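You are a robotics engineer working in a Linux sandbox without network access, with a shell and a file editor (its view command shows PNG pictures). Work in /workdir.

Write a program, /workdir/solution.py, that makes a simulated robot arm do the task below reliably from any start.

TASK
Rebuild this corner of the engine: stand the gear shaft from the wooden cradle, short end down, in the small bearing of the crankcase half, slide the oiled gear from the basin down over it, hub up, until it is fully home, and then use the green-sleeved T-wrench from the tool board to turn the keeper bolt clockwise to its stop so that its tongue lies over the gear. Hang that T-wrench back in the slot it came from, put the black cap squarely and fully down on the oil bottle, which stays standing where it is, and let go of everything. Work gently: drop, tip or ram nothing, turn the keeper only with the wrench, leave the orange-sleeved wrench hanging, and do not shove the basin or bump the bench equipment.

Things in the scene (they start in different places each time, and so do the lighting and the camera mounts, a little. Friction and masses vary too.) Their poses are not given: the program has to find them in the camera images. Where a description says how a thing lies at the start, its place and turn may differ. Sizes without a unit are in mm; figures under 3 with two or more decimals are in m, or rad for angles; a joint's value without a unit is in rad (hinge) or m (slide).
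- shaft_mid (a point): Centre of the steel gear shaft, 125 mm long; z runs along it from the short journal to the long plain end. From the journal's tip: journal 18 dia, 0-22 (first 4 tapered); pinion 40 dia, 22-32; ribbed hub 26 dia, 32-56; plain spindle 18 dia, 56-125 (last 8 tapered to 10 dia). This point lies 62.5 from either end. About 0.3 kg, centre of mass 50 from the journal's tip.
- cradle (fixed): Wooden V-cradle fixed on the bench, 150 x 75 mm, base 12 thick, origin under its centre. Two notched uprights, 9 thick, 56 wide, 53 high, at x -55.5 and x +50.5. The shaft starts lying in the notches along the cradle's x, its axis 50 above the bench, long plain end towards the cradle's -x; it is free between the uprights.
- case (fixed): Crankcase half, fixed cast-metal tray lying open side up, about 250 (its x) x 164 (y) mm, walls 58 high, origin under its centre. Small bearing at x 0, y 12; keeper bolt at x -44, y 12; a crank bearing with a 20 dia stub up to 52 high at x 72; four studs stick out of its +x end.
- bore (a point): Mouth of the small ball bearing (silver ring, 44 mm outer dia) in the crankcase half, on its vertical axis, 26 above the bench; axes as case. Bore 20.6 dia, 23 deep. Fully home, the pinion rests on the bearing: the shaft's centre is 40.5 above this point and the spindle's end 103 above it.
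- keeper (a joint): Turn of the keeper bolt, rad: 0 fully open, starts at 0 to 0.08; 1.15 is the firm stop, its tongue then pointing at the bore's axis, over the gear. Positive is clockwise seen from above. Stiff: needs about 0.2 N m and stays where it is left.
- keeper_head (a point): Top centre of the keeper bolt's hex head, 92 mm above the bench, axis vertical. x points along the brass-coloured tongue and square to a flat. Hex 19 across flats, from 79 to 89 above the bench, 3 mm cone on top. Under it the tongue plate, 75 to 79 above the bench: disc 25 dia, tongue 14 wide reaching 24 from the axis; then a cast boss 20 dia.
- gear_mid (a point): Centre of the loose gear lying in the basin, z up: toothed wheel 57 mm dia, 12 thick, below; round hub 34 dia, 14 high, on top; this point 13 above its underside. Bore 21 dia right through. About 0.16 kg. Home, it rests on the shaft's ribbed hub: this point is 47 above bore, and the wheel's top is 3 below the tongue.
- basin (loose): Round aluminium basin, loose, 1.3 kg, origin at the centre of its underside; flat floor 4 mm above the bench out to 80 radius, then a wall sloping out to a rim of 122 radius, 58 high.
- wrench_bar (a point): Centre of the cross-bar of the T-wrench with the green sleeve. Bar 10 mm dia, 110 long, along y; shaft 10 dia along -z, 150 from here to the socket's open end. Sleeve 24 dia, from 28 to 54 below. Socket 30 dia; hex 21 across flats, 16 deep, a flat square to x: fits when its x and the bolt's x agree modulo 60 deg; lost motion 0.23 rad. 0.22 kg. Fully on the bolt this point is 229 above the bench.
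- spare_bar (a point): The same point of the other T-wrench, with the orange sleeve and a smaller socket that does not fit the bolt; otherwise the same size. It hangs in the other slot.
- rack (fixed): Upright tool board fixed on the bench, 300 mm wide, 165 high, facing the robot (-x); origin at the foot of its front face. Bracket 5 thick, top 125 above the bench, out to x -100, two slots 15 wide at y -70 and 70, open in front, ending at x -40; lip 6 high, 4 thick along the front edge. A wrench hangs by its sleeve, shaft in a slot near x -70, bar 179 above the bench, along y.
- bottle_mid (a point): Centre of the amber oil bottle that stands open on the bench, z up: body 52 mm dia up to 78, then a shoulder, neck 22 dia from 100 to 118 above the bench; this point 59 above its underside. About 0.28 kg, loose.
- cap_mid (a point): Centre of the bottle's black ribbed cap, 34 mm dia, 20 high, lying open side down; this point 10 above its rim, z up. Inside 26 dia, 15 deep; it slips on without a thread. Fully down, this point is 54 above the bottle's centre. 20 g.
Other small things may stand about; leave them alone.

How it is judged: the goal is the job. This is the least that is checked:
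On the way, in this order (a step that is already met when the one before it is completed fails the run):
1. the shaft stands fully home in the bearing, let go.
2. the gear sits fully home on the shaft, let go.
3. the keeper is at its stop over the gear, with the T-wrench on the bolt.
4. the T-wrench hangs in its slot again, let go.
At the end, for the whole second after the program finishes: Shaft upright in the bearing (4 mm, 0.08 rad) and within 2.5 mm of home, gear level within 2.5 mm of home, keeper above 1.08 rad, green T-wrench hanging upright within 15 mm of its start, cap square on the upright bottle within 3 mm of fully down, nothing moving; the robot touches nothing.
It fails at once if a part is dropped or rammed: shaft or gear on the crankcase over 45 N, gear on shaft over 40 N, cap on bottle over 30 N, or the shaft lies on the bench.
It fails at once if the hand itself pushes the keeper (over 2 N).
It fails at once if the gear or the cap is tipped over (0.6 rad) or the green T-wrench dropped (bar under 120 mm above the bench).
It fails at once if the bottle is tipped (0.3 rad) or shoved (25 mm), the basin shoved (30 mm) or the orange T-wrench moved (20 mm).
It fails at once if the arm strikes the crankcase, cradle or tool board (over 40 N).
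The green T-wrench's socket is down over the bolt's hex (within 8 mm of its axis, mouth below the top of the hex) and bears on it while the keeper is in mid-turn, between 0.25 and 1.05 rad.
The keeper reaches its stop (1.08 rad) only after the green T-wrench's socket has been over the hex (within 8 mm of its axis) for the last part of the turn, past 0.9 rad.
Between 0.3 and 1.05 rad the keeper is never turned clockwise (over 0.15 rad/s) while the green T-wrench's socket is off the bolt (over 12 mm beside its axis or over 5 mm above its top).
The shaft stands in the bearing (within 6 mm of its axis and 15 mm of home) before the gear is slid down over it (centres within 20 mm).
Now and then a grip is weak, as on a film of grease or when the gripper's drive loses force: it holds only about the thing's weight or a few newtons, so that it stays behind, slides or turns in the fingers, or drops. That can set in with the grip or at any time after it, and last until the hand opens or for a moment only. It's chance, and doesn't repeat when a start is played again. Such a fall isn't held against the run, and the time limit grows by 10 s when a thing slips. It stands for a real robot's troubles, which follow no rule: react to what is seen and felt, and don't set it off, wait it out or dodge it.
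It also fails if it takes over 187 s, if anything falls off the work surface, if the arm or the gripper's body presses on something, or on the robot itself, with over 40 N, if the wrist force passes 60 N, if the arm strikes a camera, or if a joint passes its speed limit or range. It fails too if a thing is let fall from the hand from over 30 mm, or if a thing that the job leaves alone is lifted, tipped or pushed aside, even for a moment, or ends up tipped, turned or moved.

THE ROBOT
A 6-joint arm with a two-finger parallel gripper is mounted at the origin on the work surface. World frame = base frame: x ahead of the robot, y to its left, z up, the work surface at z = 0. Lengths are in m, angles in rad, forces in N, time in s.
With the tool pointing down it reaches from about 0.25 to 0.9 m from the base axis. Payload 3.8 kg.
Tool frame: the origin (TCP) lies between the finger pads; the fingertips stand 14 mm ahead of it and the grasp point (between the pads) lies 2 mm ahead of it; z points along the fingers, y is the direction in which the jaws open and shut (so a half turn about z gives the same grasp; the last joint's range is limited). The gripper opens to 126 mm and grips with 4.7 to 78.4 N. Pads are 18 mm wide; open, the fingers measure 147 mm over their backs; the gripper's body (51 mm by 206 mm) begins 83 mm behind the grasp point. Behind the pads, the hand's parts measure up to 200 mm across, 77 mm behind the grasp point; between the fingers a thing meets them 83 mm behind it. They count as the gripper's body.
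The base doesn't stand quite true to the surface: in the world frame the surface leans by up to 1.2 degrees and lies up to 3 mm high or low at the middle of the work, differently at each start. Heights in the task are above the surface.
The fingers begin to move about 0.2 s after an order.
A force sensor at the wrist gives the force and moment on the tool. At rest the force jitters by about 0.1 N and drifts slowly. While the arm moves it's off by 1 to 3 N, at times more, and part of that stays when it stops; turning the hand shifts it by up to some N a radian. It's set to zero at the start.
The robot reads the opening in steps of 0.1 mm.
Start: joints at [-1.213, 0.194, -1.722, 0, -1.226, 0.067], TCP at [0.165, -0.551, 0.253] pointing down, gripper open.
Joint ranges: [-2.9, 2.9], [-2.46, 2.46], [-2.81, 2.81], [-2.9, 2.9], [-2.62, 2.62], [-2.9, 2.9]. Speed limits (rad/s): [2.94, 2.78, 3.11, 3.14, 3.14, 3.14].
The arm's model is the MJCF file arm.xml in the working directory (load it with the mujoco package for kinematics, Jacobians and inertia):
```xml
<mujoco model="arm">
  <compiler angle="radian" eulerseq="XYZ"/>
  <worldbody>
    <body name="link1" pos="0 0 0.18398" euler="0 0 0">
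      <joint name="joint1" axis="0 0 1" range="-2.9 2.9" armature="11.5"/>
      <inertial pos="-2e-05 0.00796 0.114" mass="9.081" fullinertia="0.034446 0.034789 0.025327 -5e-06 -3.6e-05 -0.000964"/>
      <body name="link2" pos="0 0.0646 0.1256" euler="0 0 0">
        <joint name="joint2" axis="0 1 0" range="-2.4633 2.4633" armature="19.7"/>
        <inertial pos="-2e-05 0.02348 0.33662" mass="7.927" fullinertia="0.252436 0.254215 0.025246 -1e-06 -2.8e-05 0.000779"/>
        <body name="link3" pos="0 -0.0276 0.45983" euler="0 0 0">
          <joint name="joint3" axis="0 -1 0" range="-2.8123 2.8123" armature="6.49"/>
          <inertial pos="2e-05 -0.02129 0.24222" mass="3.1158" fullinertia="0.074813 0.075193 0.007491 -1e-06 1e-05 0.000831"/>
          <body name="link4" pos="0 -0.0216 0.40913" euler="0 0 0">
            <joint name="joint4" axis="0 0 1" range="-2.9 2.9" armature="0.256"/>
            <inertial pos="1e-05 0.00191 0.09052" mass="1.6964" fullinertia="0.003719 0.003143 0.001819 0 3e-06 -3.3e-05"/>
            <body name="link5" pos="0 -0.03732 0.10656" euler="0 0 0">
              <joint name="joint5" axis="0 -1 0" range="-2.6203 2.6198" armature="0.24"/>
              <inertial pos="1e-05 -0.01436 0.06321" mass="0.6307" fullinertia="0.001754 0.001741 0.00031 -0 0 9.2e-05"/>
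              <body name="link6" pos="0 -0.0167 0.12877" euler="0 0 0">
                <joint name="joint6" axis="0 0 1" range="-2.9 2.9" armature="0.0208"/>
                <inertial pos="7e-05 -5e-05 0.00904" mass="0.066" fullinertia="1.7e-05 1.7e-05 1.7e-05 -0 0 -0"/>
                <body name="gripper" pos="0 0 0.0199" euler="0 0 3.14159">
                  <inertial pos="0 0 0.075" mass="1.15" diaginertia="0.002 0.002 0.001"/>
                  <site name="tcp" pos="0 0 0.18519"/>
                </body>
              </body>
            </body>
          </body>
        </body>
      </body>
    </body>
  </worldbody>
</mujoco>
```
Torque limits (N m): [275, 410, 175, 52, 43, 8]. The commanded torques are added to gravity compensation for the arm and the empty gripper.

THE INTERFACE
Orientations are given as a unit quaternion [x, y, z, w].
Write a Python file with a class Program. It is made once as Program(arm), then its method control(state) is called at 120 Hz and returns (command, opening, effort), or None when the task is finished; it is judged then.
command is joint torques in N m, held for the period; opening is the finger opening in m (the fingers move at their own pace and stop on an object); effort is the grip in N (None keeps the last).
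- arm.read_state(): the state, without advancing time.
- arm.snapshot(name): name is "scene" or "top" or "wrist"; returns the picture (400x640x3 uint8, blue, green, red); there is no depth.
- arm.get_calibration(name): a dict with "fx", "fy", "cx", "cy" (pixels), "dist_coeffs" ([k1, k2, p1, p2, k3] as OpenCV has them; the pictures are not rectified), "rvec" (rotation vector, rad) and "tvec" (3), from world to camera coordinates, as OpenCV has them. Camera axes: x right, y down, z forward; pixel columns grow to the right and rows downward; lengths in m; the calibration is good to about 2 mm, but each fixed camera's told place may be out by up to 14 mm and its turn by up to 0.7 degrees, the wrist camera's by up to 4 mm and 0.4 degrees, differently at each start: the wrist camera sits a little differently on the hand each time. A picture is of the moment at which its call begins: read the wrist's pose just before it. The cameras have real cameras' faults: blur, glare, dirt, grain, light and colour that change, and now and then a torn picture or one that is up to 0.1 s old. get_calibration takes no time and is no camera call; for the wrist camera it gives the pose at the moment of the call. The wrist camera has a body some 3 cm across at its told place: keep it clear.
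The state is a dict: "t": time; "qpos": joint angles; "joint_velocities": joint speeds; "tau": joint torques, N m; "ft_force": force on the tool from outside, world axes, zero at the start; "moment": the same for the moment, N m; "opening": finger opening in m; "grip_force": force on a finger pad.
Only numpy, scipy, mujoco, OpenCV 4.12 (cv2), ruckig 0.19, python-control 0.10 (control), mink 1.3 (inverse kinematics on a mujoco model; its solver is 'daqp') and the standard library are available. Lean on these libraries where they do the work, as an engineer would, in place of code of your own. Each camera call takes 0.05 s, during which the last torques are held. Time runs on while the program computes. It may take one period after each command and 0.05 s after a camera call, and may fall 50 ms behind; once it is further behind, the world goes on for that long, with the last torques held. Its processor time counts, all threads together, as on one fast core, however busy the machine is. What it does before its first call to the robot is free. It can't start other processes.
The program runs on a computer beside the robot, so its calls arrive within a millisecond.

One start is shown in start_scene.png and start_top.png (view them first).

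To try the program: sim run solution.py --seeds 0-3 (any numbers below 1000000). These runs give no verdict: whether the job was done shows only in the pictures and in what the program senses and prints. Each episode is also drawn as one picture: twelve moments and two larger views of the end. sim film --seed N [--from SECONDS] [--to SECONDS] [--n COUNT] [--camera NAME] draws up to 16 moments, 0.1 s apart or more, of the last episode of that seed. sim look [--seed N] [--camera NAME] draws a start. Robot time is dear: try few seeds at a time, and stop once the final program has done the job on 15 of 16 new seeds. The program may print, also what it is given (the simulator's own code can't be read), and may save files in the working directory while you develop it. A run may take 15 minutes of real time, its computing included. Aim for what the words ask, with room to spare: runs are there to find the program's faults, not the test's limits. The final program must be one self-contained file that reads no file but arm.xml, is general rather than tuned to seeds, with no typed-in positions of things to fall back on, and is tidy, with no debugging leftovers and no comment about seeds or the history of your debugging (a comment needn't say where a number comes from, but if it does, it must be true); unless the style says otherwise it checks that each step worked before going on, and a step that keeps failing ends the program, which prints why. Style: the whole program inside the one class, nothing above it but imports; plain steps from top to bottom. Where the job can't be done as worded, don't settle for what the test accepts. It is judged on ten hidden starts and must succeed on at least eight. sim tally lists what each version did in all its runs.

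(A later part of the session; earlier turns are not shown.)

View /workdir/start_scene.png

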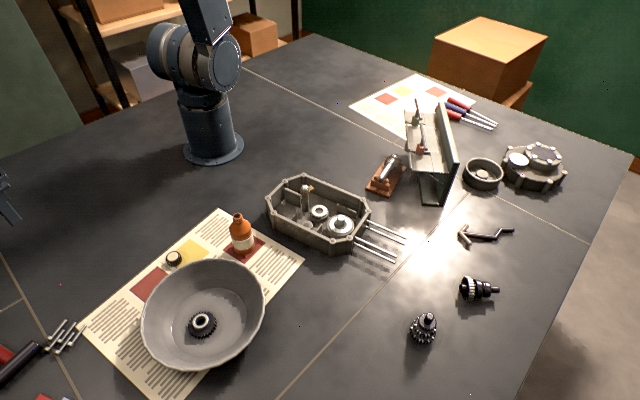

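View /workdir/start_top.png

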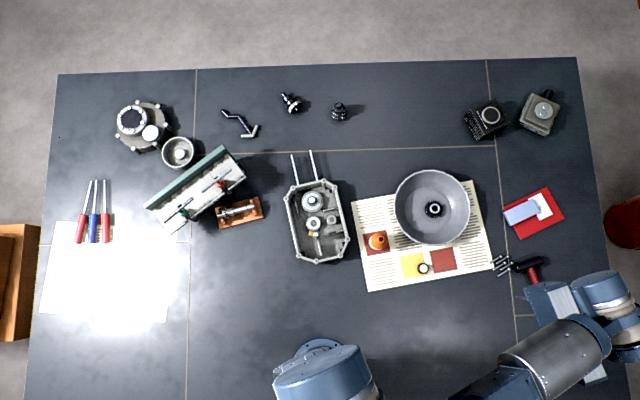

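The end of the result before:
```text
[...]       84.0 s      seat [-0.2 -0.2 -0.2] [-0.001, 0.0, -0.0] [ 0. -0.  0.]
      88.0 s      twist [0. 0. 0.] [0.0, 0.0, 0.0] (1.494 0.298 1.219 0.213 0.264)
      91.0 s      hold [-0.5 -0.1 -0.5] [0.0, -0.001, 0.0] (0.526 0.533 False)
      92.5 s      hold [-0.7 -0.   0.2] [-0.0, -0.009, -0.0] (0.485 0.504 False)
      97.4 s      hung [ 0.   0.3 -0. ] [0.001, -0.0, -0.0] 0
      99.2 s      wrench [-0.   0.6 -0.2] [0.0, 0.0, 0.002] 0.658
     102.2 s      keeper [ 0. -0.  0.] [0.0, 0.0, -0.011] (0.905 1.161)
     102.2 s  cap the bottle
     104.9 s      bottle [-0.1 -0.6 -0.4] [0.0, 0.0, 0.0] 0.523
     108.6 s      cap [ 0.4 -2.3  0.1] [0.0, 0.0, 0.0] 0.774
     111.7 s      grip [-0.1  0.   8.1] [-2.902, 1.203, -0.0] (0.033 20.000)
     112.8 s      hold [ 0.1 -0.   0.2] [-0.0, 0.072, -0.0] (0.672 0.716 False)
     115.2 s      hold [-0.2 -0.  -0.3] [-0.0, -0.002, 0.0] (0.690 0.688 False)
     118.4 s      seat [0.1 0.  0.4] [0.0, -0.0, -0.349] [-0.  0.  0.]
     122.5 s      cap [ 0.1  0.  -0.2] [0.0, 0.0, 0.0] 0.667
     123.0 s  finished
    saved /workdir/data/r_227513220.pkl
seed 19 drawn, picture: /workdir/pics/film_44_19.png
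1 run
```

View /workdir/pics/film_42_15.png

View /workdir/pics/film_43_16.png

```bash
cd /workdir && cat dev/tools.py; cat dev/t7.py; cat dev/t10.py; ls -t data | head -50; sim tally | tail -6
```

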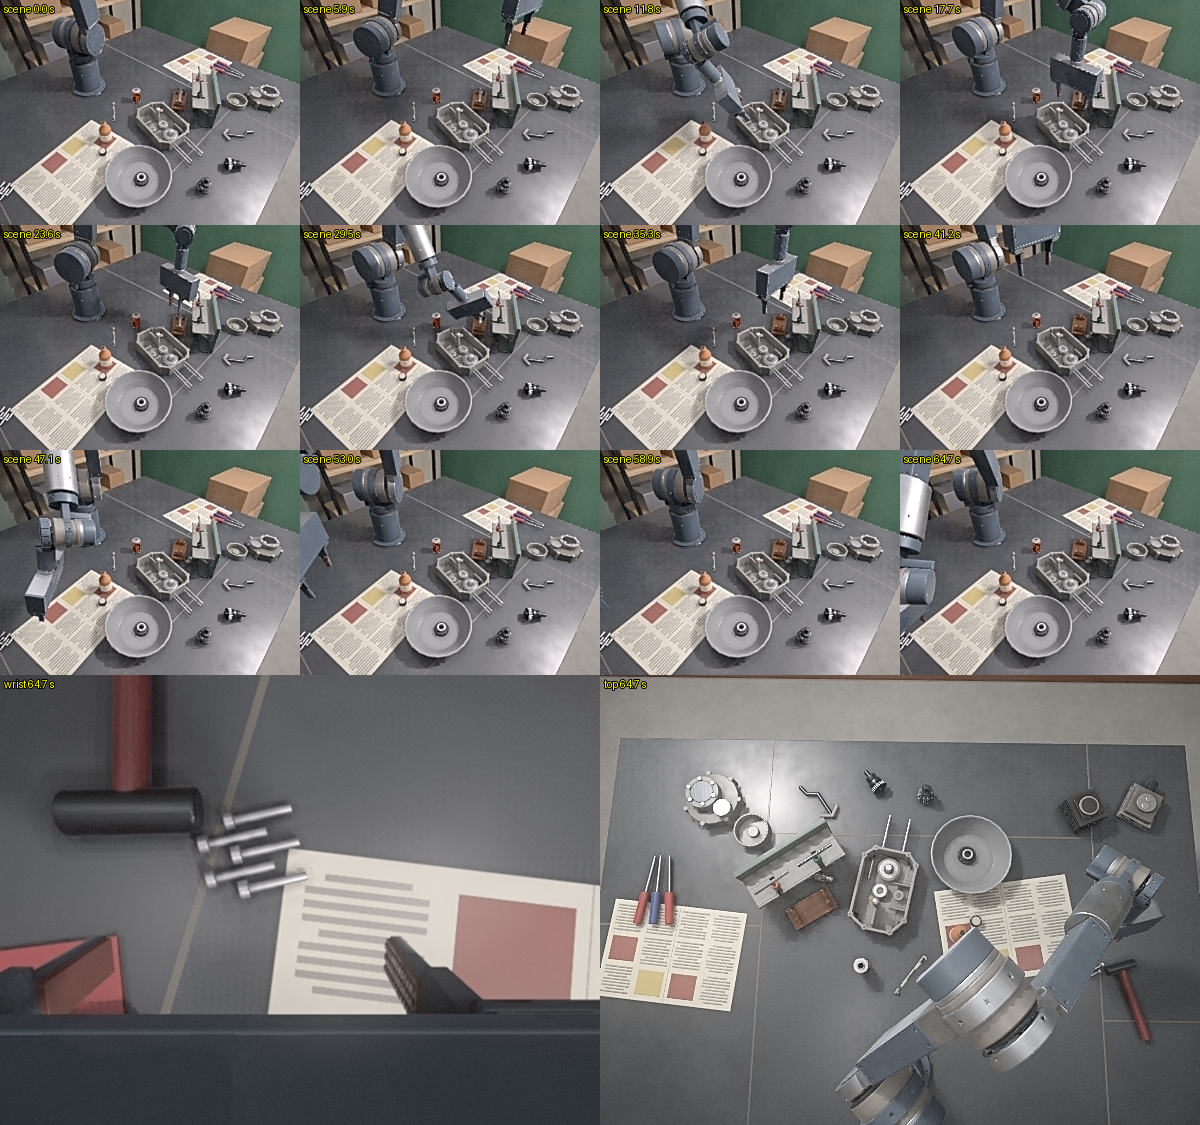

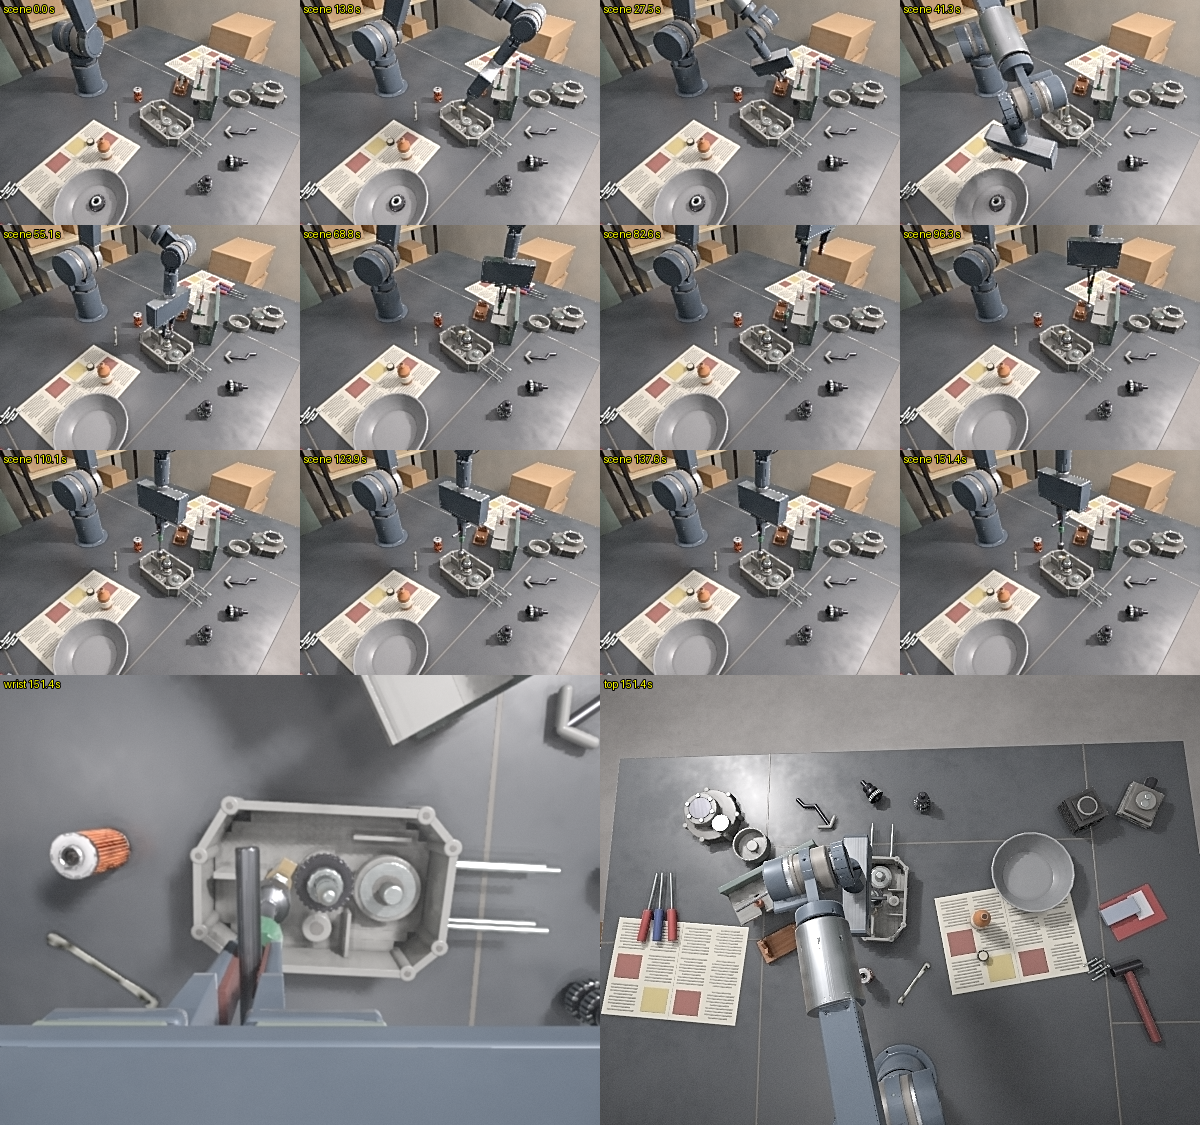

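```text
import sys,glob,pickle,numpy as np,cv2,importlib,matplotlib.pyplot as plt
sys.path.insert(0,'/workdir')
from solution import Program
from numpy.linalg import inv,norm
np.set_printoptions(precision=3,suppress=True,linewidth=200,legacy='1.25')
def load(k=None):
    f=sorted(glob.glob('/workdir/data/r_*%s*'%(k or '')))[-1];D=pickle.load(open(f,'rb'));p=Program(None)
    p.lens,p.mount,p.cal=D['lens'],D['mount'],D['cal'];p.things=D['things']
    p.rectify=cv2.initUndistortRectifyMap(p.lens,D['rect']['dist_coeffs'],None,p.lens,(640,400),cv2.CV_32FC1)
    V=[p.make_view(x['pic'],x['state']) for x in D['pics']];p.state=D['pics'][0]['state'];p.survey=V[:5]
    return p,D,V
def draw(p,view,things,sc=2,crop=None):
    I=cv2.resize((np.clip(view.image**2,0,1)*255)*np.where(view.free[...,None]>0,1,.8),None,fx=sc,fy=sc,interpolation=cv2.INTER_CUBIC).clip(0,255).astype(np.uint8)
    for o,T in things:
        o=p.outlines[o] if isinstance(o,str) else o
        for q in p.visible(o,view,inv(p.camera(view))@T)[1]: cv2.circle(I,tuple(np.round(((q+.5)*sc-.5)*16).astype(int)),11,(0,255,0),-1,cv2.LINE_AA,4)
    if crop:
        c=p.project(inv(p.camera(view)),things[0][1][None,:3,3])[0]*sc
        return cv2.getRectSubPix(I,(crop,crop),tuple(map(float,c)))
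    return I[:320*sc]
def sheet(ims,n,f='m.png'):
    ims=list(ims);ims+=[0*ims[0]]*(-len(ims)%n);cv2.imwrite('/workdir/'+f,np.vstack([np.hstack(ims[i:i+n]) for i in range(0,len(ims),n)]))
def plot(D,a=0,b=999,f='w.png'):
    L=D['log'];L=L[(L[:,0]>a)&(L[:,0]<b)];t=L[:,0];fig,ax=plt.subplots(4,1,figsize=(18,11),sharex=True)
    ax[0].plot(t,L[:,13:16]);ax[1].plot(t,L[:,16:19]);ax[2].plot(t,L[:,19]*1e3,t,L[:,20]);ax[3].plot(t,(L[:,1:7]-L[:,7:13]-np.gradient(L[:,1:7],axis=0))*1e3);ax[3].set_ylim(-4,4)
    for x in ax:x.grid()
    plt.tight_layout();plt.savefig('/workdir/'+f,dpi=85)
def fits(p,D,V,a=0,b=999,f='m.png'):
    best={}
    for t,n,idx,s,r,sc,cal in D['fits']:
        k=(t,n)
        if a<t<b and (k not in best or sc>best[k][2]): best[k]=(idx,r,sc,cal)
    ims=[]
    for (t,n),(idx,r,sc,cal) in best.items():
        for i in idx[:2]:
            I=draw(p,V[i],[(n,r)],2,380);cv2.putText(I,'%.1f %s %.2f'%(t,n,sc),(5,15),0,.5,(0,255,255));ims.append(I)
    sheet(ims,6,f)
import sys;sys.path.insert(0,'dev')
from tools import *
for k in ('223761276','224856455','224991449'):
    p,D,V=load(k);p.keeper=.04;p.note=lambda w,T,e:print('     ',w,(T[:3,3]*1e3).round(1),round(e,2))
    F={}
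    for t,n,idx,s,r,sc,c in D['fits']:
        if len(idx)>=2 and len(idx)<6: F.setdefault(n,[]).append(tuple(idx))
    F={n:list(dict.fromkeys(v)) for n,v in F.items()};W=lambda i:[V[j] for j in i];print(k,F)
    T0=D['pics'][11]['things'];th=dict(p.things);hook=th['wrench']
    held=[i for i,x in enumerate(D['pics']) if x['held']=='wrench']
    for lab,n,v,pl in (('present','shaft',F['shaft'][-1],p.home('shaft')),('absent','shaft',(6,8),p.home('shaft')),('absent','shaft',(7,9),p.home('shaft')),
        ('present','gear',F['gear'][-1],p.home('gear')),('absent','gear',F['shaft'][-1],p.home('gear')),
        ('present','cap',F['cap'][-1],p.home('cap')),('absent','cap',F['bottle'][-1],p.home('cap')),
        ('present','gear',F['gear'][-2],T0['gear']),('present','cap',F['cap'][-2],T0['cap']),('absent','cap',F['cap'][-2],p.pose((.035,0,0))@T0['cap']),
        ('present','wrench',F['wrench'][-1][:2],hook),('present1','wrench',(held[-1]+1,),hook),('absent','wrench',F['tongue'][-1],p.home('wrench')),('absent','wrench',held[-1:],hook)):
        p.things=dict(th);print(lab,end='');p.recognise(n,W(v),pl)
import sys;sys.path.insert(0,'dev')
from tools import *
p,D,V=load('226783956');p.note=lambda w,T,e:print(w,T[:3,3],e);i=[i for i,x in enumerate(D['pics']) if x['state']['t']>82][0]
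print(p.find_loose('wrench',V[i:i+2]));print(p.find_loose('wrench',V[i+2:i+7]))
r_227542618.pkl
r_227513220.pkl
r_227378843.pkl
r_227372035.pkl
r_226899642.pkl
r_226868740.pkl
r_226783956.pkl
r_226652149.pkl
r_226447061.pkl
r_226438043.pkl
r_226436086.pkl
r_226434361.pkl
r_225914974.pkl
r_225911557.pkl
r_225744839.pkl
r_224991449.pkl
r_224901847.pkl
r_224856455.pkl
r_224727976.pkl
r_224717150.pkl
r_224694857.pkl
r_224031793.pkl
r_224031374.pkl
r_223976316.pkl
r_223970873.pkl
r_223936705.pkl
r_223933406.pkl
r_223761276.pkl
c2_1799223020799210106.pkl
c2_1799223017353601638.pkl
c2_1799223003261734365.pkl
c2_1799223002364975768.pkl
c2_1799223001673247061.pkl
c2_1799223000125108617.pkl
c2_1799222984327067972.pkl
c2_1799222983969016134.pkl
c2_1799222983410495426.pkl
c2_1799222982936265439.pkl
c2_1799222953821162446.pkl
c2_1799222952271147729.pkl
c1_1799222830831770842.pkl
c0_1799222682534140988.pkl
c0_1799222679757149388.pkl
version 16, dev/dev_17.py: 1 runs, on seeds 17; peak wrist force 12 N, highest fall 0 mm, largest shift of a thing to be left alone 0 mm
version 17, dev/dev_15.py: 1 runs, on seeds 15; peak wrist force 4 N, highest fall 95 mm, largest shift of a thing to be left alone 2 mm
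version 18, dev/dev_18.py: 1 runs, on seeds 18; peak wrist force 3 N, highest fall 0 mm, largest shift of a thing to be left alone 0 mm
version 19, dev/dev_19.py: 1 runs, on seeds 19; peak wrist force 7 N, highest fall 0 mm, largest shift of a thing to be left alone 0 mm
version 20, dev/dev_16.py: 1 runs, on seeds 16; peak wrist force 6 N, highest fall 79 mm, largest shift of a thing to be left alone 252 mm
The program as it stands hasn't run.
```

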